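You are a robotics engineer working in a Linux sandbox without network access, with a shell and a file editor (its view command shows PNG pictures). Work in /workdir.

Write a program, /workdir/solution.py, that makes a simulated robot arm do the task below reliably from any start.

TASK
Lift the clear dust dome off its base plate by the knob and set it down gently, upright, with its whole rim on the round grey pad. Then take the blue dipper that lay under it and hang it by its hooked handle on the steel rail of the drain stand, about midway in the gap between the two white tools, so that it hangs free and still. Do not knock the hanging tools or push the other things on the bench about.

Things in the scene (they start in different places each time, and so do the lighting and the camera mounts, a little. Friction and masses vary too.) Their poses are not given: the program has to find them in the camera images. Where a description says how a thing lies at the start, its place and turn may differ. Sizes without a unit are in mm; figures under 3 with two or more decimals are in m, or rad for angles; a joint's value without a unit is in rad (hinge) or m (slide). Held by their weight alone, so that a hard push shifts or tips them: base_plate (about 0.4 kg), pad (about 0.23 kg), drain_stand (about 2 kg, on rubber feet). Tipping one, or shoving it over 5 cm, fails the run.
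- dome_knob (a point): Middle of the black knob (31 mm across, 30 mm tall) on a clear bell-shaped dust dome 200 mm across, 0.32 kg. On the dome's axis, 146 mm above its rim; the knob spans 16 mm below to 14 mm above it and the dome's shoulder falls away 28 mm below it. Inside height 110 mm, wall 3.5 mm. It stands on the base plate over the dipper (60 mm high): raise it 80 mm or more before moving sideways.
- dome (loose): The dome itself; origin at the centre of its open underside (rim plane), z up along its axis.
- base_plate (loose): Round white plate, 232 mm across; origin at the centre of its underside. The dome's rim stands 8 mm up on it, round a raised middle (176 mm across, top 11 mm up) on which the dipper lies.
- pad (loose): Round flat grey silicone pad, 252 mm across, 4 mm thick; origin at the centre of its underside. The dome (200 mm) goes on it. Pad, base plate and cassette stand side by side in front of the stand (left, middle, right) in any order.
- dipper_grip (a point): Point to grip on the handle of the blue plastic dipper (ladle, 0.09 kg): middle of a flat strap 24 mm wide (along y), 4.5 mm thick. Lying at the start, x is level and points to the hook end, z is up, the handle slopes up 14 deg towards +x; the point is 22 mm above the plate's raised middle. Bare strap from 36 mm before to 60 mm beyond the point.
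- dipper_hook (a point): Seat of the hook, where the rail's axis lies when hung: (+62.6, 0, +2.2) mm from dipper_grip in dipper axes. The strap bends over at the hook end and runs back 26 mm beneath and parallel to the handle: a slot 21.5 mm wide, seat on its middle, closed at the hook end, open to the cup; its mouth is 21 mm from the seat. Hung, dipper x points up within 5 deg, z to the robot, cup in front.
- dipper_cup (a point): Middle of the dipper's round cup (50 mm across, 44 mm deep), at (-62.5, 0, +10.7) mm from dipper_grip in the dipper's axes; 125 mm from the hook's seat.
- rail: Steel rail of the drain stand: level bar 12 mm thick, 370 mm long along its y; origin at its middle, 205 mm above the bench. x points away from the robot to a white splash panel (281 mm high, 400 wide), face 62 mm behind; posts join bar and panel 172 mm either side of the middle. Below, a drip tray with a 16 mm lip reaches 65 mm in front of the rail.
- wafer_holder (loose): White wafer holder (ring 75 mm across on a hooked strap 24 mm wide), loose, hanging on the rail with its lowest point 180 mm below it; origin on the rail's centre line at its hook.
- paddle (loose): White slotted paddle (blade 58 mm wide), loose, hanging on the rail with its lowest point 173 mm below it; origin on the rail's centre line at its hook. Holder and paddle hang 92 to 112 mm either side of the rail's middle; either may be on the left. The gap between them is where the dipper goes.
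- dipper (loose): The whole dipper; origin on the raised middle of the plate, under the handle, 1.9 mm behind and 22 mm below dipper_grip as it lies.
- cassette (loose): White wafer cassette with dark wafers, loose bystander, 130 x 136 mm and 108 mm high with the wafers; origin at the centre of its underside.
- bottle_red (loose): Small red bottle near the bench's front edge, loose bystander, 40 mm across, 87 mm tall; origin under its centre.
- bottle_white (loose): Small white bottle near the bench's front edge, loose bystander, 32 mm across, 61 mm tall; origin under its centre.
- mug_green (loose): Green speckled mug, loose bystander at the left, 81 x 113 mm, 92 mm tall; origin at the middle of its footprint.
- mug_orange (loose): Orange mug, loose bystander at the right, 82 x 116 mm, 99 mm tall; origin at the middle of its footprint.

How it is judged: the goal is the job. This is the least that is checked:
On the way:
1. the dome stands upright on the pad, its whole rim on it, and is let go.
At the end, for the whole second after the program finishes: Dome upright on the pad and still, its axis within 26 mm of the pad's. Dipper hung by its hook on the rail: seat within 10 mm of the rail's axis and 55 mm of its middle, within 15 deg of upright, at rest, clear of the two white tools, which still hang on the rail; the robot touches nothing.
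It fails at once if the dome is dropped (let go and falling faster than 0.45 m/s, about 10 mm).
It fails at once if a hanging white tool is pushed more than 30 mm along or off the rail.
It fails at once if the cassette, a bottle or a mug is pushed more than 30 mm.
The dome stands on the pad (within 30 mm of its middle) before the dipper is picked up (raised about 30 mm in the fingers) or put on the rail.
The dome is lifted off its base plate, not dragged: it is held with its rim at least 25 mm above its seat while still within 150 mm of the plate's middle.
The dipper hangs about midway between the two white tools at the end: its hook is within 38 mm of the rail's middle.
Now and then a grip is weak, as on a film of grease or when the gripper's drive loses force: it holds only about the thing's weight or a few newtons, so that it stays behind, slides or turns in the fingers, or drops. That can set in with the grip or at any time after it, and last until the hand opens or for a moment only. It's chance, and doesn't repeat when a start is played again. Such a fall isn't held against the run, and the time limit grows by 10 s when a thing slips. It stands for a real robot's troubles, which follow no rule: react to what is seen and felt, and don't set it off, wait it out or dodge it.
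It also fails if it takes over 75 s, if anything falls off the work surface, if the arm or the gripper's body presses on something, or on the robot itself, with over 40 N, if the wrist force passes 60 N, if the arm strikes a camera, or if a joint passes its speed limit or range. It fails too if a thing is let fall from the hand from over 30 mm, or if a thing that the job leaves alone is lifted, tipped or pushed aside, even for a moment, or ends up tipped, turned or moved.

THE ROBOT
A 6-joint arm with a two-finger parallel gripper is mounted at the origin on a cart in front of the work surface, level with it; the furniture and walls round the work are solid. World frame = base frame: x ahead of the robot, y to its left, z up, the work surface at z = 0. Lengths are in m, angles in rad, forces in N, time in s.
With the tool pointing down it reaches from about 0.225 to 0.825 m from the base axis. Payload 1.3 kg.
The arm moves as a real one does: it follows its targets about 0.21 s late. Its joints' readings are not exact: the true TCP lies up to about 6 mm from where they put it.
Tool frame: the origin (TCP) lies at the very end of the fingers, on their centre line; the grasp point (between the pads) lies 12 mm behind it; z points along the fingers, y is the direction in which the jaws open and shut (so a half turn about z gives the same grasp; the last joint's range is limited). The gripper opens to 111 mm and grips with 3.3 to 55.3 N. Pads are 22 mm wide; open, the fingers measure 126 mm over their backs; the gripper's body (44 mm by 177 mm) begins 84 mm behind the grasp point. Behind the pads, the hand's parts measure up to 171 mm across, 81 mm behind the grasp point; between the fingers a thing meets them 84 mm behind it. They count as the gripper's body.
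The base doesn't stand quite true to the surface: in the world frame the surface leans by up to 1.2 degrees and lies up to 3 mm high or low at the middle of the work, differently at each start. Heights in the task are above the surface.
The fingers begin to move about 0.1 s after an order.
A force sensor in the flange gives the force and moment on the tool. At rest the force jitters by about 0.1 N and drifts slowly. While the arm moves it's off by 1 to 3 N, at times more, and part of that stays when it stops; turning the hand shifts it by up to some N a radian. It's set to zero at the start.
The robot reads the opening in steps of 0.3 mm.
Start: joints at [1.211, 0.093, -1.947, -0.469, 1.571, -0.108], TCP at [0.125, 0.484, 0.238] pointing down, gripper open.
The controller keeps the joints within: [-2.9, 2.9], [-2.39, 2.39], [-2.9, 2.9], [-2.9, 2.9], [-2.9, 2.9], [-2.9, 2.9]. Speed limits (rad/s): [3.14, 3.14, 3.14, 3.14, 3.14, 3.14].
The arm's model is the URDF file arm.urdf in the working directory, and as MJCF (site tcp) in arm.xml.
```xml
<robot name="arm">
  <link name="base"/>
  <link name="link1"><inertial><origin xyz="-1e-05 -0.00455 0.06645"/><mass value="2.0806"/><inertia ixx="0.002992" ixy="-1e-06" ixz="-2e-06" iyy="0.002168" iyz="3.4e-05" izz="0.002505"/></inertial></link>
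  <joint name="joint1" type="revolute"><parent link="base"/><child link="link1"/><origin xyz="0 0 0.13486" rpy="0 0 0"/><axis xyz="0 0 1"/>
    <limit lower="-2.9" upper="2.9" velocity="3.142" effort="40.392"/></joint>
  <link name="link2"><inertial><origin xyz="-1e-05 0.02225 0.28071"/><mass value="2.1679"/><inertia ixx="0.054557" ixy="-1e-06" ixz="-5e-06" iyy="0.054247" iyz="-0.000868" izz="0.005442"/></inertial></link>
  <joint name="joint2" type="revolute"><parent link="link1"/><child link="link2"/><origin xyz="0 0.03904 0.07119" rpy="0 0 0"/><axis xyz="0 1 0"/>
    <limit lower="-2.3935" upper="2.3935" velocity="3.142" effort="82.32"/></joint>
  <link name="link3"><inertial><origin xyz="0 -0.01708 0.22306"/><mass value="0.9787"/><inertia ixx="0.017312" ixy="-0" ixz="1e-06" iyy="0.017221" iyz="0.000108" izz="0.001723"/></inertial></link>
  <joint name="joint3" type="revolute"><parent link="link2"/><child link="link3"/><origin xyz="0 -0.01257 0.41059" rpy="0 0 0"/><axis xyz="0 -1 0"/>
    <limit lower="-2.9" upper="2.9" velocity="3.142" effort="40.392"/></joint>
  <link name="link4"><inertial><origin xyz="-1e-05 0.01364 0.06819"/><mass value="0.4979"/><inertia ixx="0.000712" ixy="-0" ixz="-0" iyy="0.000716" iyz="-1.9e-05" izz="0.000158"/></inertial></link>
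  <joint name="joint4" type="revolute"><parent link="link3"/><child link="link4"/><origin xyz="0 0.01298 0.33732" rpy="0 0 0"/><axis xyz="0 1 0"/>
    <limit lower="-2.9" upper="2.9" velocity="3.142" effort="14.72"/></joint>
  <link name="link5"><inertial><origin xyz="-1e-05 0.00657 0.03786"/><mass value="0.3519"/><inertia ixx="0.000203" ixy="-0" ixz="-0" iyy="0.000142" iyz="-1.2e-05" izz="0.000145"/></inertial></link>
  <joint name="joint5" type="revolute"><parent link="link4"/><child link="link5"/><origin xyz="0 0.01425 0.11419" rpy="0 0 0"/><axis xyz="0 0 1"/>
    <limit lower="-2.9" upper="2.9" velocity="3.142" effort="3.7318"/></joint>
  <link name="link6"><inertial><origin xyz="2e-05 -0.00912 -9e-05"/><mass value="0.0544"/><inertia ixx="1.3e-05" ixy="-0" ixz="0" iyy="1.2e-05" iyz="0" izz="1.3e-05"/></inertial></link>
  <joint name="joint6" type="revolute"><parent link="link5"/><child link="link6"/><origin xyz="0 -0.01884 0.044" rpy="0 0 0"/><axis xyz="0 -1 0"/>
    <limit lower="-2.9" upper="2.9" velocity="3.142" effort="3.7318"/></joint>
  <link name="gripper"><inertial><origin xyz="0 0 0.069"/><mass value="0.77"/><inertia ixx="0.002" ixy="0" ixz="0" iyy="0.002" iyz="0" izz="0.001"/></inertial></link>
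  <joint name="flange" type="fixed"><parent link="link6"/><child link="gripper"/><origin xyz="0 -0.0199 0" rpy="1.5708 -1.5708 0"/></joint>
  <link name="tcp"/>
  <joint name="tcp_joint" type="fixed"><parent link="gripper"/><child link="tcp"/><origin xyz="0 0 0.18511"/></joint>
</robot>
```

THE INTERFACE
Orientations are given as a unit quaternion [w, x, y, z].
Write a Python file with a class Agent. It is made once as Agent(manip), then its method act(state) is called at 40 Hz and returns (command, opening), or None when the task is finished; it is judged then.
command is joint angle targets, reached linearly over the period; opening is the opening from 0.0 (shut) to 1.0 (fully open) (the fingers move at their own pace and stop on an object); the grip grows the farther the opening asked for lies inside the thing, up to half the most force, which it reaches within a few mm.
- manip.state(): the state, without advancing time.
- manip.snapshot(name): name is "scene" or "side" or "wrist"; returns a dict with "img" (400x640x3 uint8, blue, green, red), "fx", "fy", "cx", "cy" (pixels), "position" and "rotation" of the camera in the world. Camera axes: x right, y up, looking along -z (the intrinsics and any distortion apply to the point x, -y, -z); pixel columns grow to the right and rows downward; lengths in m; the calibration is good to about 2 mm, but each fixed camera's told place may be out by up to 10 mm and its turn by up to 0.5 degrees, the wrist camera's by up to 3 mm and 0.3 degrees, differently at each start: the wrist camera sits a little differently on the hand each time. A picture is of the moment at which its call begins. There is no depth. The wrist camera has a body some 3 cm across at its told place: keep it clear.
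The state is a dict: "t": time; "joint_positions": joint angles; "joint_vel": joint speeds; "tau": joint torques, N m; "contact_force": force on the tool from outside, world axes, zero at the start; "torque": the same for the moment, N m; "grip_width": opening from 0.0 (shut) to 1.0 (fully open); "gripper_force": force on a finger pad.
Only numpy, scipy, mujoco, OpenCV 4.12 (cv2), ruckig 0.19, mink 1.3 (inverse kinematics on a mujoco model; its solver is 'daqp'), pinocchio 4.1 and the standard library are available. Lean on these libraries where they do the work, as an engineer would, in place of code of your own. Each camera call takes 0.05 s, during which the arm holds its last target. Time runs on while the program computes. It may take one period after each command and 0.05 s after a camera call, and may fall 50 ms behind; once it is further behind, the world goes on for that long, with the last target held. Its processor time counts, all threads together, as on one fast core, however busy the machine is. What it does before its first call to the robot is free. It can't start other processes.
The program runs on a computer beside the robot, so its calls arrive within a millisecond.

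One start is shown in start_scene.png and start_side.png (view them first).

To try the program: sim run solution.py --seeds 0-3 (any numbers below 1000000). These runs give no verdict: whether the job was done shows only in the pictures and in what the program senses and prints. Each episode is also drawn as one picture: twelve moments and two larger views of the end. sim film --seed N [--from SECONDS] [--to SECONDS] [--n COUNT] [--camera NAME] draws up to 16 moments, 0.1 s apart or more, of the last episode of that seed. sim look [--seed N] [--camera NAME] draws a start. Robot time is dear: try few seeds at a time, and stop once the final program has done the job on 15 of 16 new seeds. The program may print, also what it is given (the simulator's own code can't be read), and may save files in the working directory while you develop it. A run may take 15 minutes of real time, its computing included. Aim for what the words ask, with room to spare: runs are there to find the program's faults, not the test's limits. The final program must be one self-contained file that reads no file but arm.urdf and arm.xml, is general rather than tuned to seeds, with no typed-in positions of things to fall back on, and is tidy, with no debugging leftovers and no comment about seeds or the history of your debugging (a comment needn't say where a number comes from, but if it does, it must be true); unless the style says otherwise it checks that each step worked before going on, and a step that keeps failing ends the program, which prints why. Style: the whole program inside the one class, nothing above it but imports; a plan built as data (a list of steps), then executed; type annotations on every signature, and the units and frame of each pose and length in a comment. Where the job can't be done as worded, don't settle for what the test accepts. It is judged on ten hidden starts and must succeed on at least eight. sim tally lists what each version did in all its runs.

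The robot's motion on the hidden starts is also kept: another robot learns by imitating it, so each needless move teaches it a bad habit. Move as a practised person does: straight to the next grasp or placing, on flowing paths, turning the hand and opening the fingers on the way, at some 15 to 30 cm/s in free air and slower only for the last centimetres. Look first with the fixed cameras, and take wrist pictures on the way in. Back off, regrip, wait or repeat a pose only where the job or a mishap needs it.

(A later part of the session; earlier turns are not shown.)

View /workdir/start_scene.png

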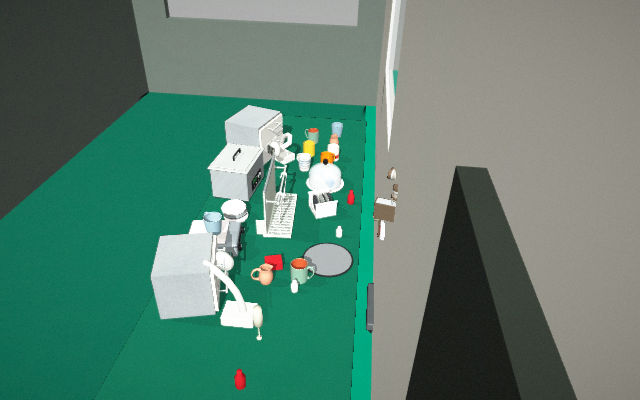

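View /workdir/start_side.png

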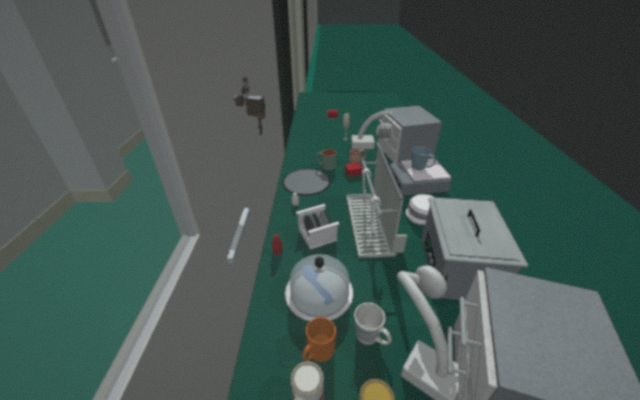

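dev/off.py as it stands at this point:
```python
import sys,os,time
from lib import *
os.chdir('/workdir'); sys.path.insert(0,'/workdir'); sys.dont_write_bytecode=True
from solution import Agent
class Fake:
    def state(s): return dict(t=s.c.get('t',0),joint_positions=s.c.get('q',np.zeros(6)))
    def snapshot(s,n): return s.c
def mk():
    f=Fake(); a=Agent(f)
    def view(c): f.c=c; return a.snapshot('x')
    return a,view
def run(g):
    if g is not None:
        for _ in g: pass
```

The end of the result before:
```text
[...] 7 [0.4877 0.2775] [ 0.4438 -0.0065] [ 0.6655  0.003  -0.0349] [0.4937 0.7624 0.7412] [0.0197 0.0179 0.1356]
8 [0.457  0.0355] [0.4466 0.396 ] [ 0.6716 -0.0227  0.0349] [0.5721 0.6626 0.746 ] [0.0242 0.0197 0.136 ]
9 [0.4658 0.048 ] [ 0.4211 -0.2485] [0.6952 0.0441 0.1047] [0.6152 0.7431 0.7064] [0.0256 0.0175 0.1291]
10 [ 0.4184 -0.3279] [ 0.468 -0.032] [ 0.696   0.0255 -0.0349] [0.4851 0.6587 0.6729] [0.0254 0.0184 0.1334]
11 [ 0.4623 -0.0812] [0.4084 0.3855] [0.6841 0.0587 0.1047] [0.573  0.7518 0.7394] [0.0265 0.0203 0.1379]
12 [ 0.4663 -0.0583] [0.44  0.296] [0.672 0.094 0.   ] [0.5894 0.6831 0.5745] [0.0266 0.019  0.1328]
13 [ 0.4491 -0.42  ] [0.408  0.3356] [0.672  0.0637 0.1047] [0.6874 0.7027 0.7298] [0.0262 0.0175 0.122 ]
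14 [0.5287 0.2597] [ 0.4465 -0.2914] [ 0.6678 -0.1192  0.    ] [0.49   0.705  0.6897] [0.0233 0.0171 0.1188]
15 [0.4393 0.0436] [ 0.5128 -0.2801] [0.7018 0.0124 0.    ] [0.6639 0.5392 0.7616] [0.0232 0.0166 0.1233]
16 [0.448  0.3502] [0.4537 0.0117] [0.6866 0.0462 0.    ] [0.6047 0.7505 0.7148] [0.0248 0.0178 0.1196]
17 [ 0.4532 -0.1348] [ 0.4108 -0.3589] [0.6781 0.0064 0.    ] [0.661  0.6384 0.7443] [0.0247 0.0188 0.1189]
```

View /workdir/dev/o.png

```bash
cd /workdir/dev; cat > t_wrist.py <<'E'
from off import *
d=load('dev/d2/0.pkl'); d1=load('dev/d1/0.pkl'); a,view=mk()
def T(f,v):
    g=f(v); ts=[]
    while True:
        t=time.process_time()
        try:
            if g is None: break
            next(g); ts.append(time.process_time()-t)
        except StopIteration: ts.append(time.process_time()-t); break
    return np.round(np.array(ts)*1000)
a.knob=np.array([.374,.226,.154]); a.plate=a.knob*[1,1,0]; a.pad=a.pad_guess=np.array([.403,-.082,.004])
for i in range(2,6):
    ts=T(a.watch_dome,view(d1['pics'][i])); print('dome',i,a.seen_at,a.knob,a.pad,a.pad_votes.max(),a.pose(a.dipper),ts)
for i in range(2,6):
    ts=T(a.watch_pad,view(d['pics'][i])); print('pad',a.pad,a.pad_votes.max(),ts)
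k=a.knob; a.knob=np.array([.407,-.096,.15]); run(a.watch_knob(view(d['pics'][10]))); print(a.knob,a.seen_at)
for i in range(11,19):
    v=view(d['pics'][i]); ts=T(a.watch_dipper,v); print('dip',i,a.seen_at,a.pose(a.dipper),ts)
a.held=np.linalg.inv(v.hand)@a.dipper; print(a.pose(a.held))
a.rail=a.frame([.639,-.0325,.205,.035,0,0]); a.rail_score=0
for i in range(21,33):
    v=view(d['pics'][i]); t=time.process_time(); a.watch_rail(v); t=time.process_time()-t; ts=T(a.watch_held,v); print('held',i,round(a.seen_at,2),a.pose(a.held),round(a.rail_seen_at,2),a.pose(a.rail)[:4],round(a.rail_score,2),ts,round(t*1000),(np.linalg.inv(v.hand@a.held@a.frame([0,0,0,0,a.STRAP_SLOPE,0]))@a.rail)[:3,3])
a.joints=d['pics'][20]['q']; t=time.process_time(); print(np.degrees(a.choose_hang_tilt()),time.process_time()-t)
E
python3 t_wrist.py
```

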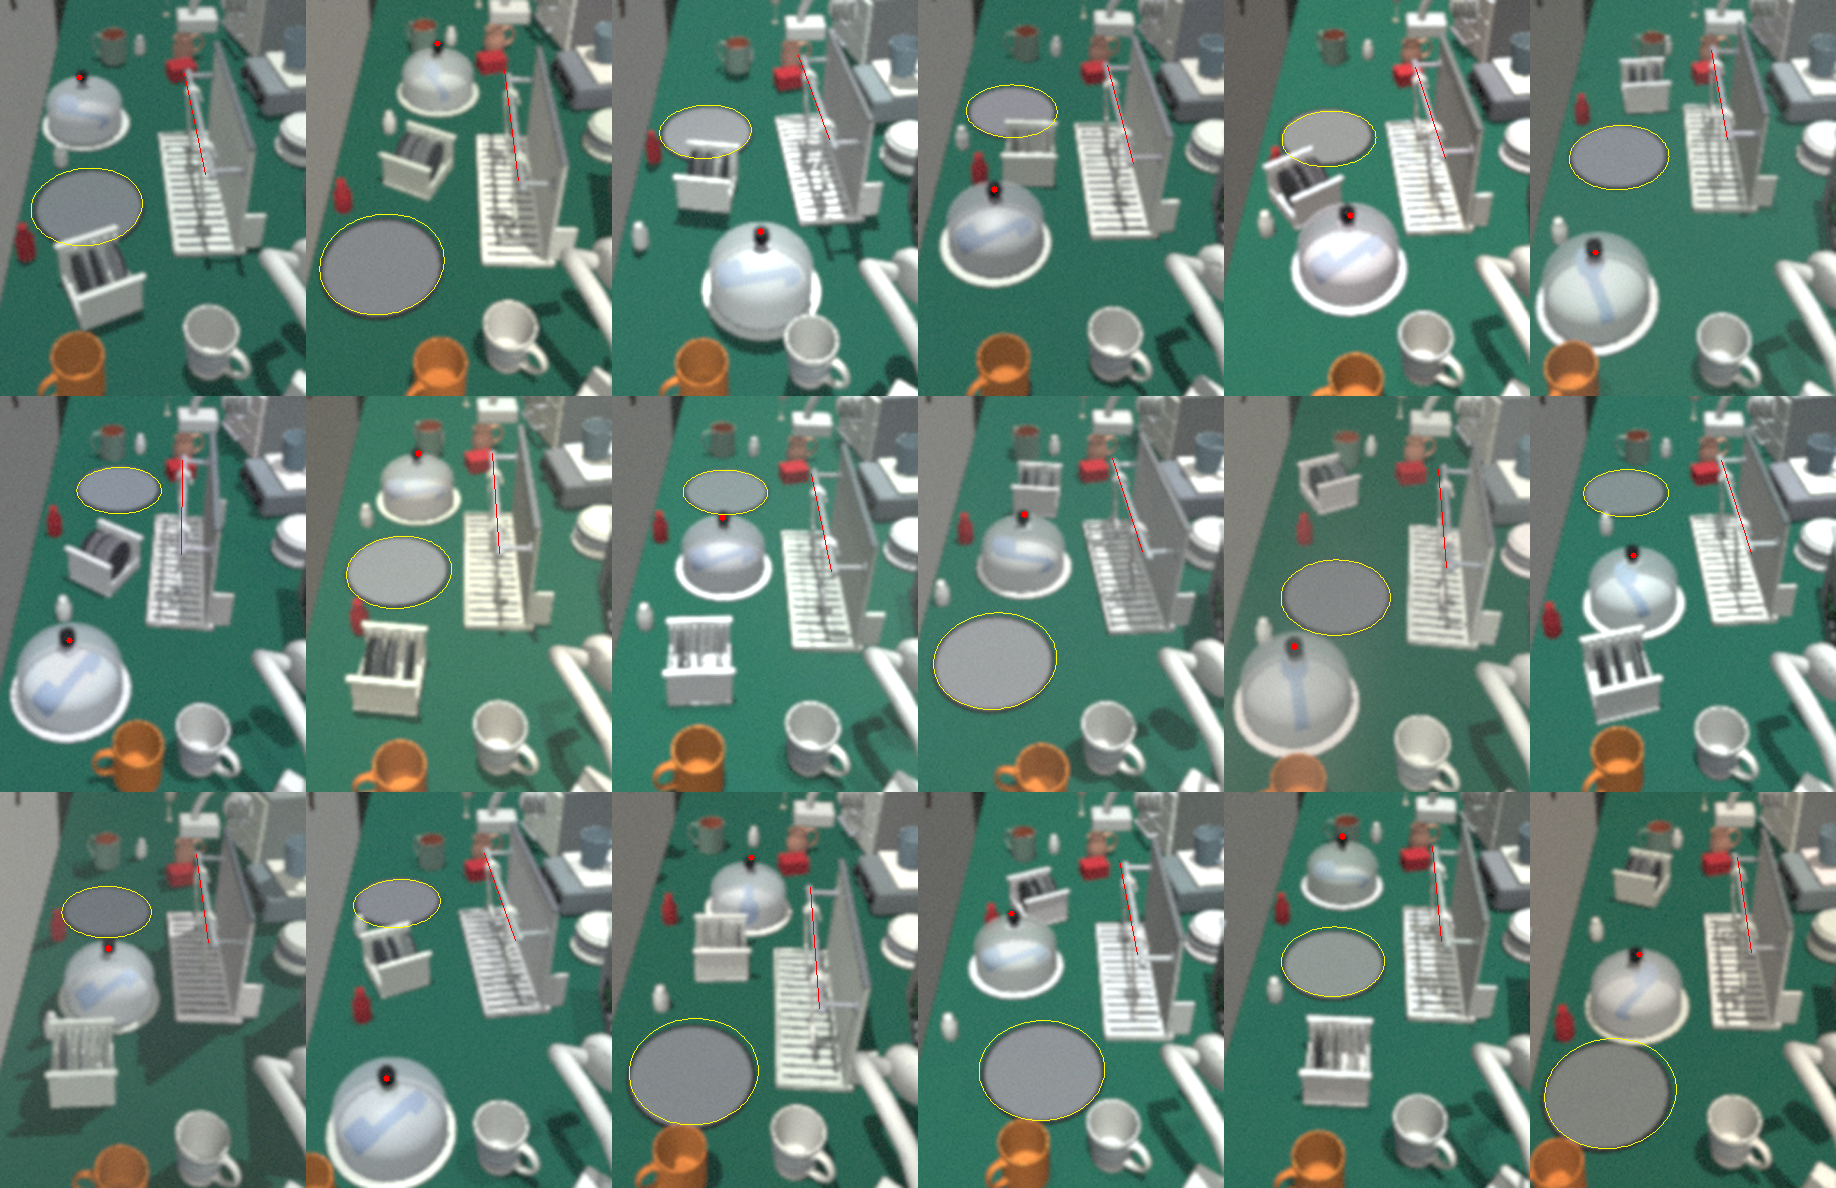

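```text
dome 2 1.3 [0.3841 0.2126 0.1566] [ 0.403 -0.082  0.004] 0.26737252 [ 0.3841  0.2126  0.0356 -0.6109 -0.      0.    ] [25.  3.  2.]
dome 3 2.425 [0.3819 0.2146 0.1568] [ 0.4092 -0.0993  0.004 ] 0.94786716 [ 0.3819  0.2146  0.0358 -0.6109 -0.      0.    ] [20.  3.  2.]
dome 4 2.95 [0.3824 0.2147 0.1581] [ 0.4096 -0.099   0.004 ] 1.533127 [ 0.3824  0.2147  0.0371 -0.6981 -0.      0.    ] [20.  3.  1.]
dome 5 3.775 [0.3828 0.2146 0.1584] [ 0.4097 -0.0989  0.004 ] 1.8687017 [ 0.3828  0.2146  0.0374 -0.6981 -0.      0.    ] [19.  3.  2.]
pad [ 0.4096 -0.0988  0.004 ] 2.2463946 [3. 0.]
pad [ 0.4095 -0.0989  0.004 ] 2.8780255 [2. 0.]
pad [ 0.4092 -0.0987  0.004 ] 3.4327188 [2. 0.]
pad [ 0.4089 -0.0979  0.004 ] 3.8005264 [3. 0.]
[ 0.4095 -0.0981  0.1498] 9.825
dip 11 10.525 [ 0.3815  0.2207  0.0393 -0.6334 -0.009   0.0009] [11. 17.]
dip 12 11.225 [ 0.3821  0.2196  0.0389 -0.6357 -0.0038  0.0053] [ 3. 13.]
dip 13 11.55 [ 0.3822  0.2194  0.0391 -0.635  -0.0003  0.0036] [ 2. 11.]
dip 14 12.15 [ 0.3829  0.2189  0.0402 -0.6354 -0.0021  0.006 ] [ 2. 12.]
dip 15 12.75 [ 0.3837  0.2188  0.0406 -0.637  -0.0131  0.0094] [ 2. 13.]
dip 16 13.35 [ 0.3844  0.218   0.0408 -0.6367 -0.0107  0.004 ] [ 2. 13.]
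dip 17 13.95 [ 0.3846  0.2177  0.0407 -0.6366 -0.01    0.0049] [ 2. 13.]
dip 18 14.325 [ 0.3847  0.2177  0.0407 -0.6366 -0.0094  0.0034] [ 2. 15.]
[-0.0015  0.0045  0.0088 -0.0413  0.8975  0.0357]
held 21 15.03 [-0.0017 -0.0015  0.0087 -0.0304  0.8977  0.0192] -inf [ 0.639  -0.0325  0.205   0.035 ] 0 [ 2. 16.] 1 [ 0.3817 -0.0468  0.0773]
held 22 15.72 [-0.0018 -0.0015  0.0085 -0.0295  0.8969  0.0165] -inf [ 0.639  -0.0325  0.205   0.035 ] 0 [2. 8.] 1 [ 0.371  -0.0458  0.0266]
held 23 16.43 [-0.0018 -0.0016  0.0086 -0.0271  0.8976  0.0179] -inf [ 0.639  -0.0325  0.205   0.035 ] 0 [ 2. 11.] 1 [ 0.3142 -0.0587 -0.0971]
held 24 17.12 [-0.0019 -0.0014  0.0084 -0.0296  0.8966  0.019 ] -inf [ 0.639  -0.0325  0.205   0.035 ] 0 [ 2. 10.] 1 [ 0.1277 -0.0707 -0.1549]
held 25 17.82 [-0.0019 -0.0016  0.0085 -0.0265  0.8969  0.0195] -inf [ 0.639  -0.0325  0.205   0.035 ] 0 [ 2. 14.] 1 [ 0.0061 -0.0208 -0.0952]
held 26 18.35 [-0.002  -0.0014  0.0084 -0.0281  0.8952  0.0197] 18.35 [ 0.6515 -0.0383  0.2059  0.0353] 0.5 [ 2. 13.] 2 [-0.0072  0.0053 -0.0874]
held 27 19.05 [-0.002  -0.0016  0.0084 -0.0249  0.895   0.0188] 19.05 [ 0.6512 -0.0384  0.2061  0.0366] 0.49 [ 2. 13.] 2 [ 0.0022  0.0047 -0.0651]
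held 28 19.75 [-0.0018 -0.0015  0.0086 -0.0272  0.8964  0.0189] 19.75 [ 0.651  -0.0386  0.2064  0.0372] 0.39 [ 2. 13.] 2 [ 0.0143  0.0043 -0.0195]
held 29 20.07 [-0.0018 -0.0015  0.0086 -0.0271  0.8964  0.0189] 20.07 [ 0.651  -0.0385  0.2064  0.038 ] 0.38 [ 2. 11.] 2 [ 0.0147  0.0044 -0.0173]
held 30 20.98 [-0.0018 -0.0015  0.0087 -0.0281  0.8968  0.0201] 20.98 [ 0.6512 -0.0385  0.2064  0.0382] 0.4 [ 2. 10.] 2 [ 0.0281  0.0049 -0.0156]
held 31 21.88 [-0.0019 -0.0015  0.0085 -0.0267  0.896   0.0184] 21.88 [ 0.6518 -0.0384  0.2064  0.0386] 0.41 [ 3. 13.] 2 [ 0.0538  0.0051 -0.0175]
held 32 22.23 [-0.002  -0.0016  0.0085 -0.0263  0.8957  0.0186] 22.23 [ 0.6518 -0.0385  0.2064  0.0384] 0.41 [ 3. 13.] 2 [ 0.0547  0.0051 -0.0175]
38.0 0.01175872400000011
```

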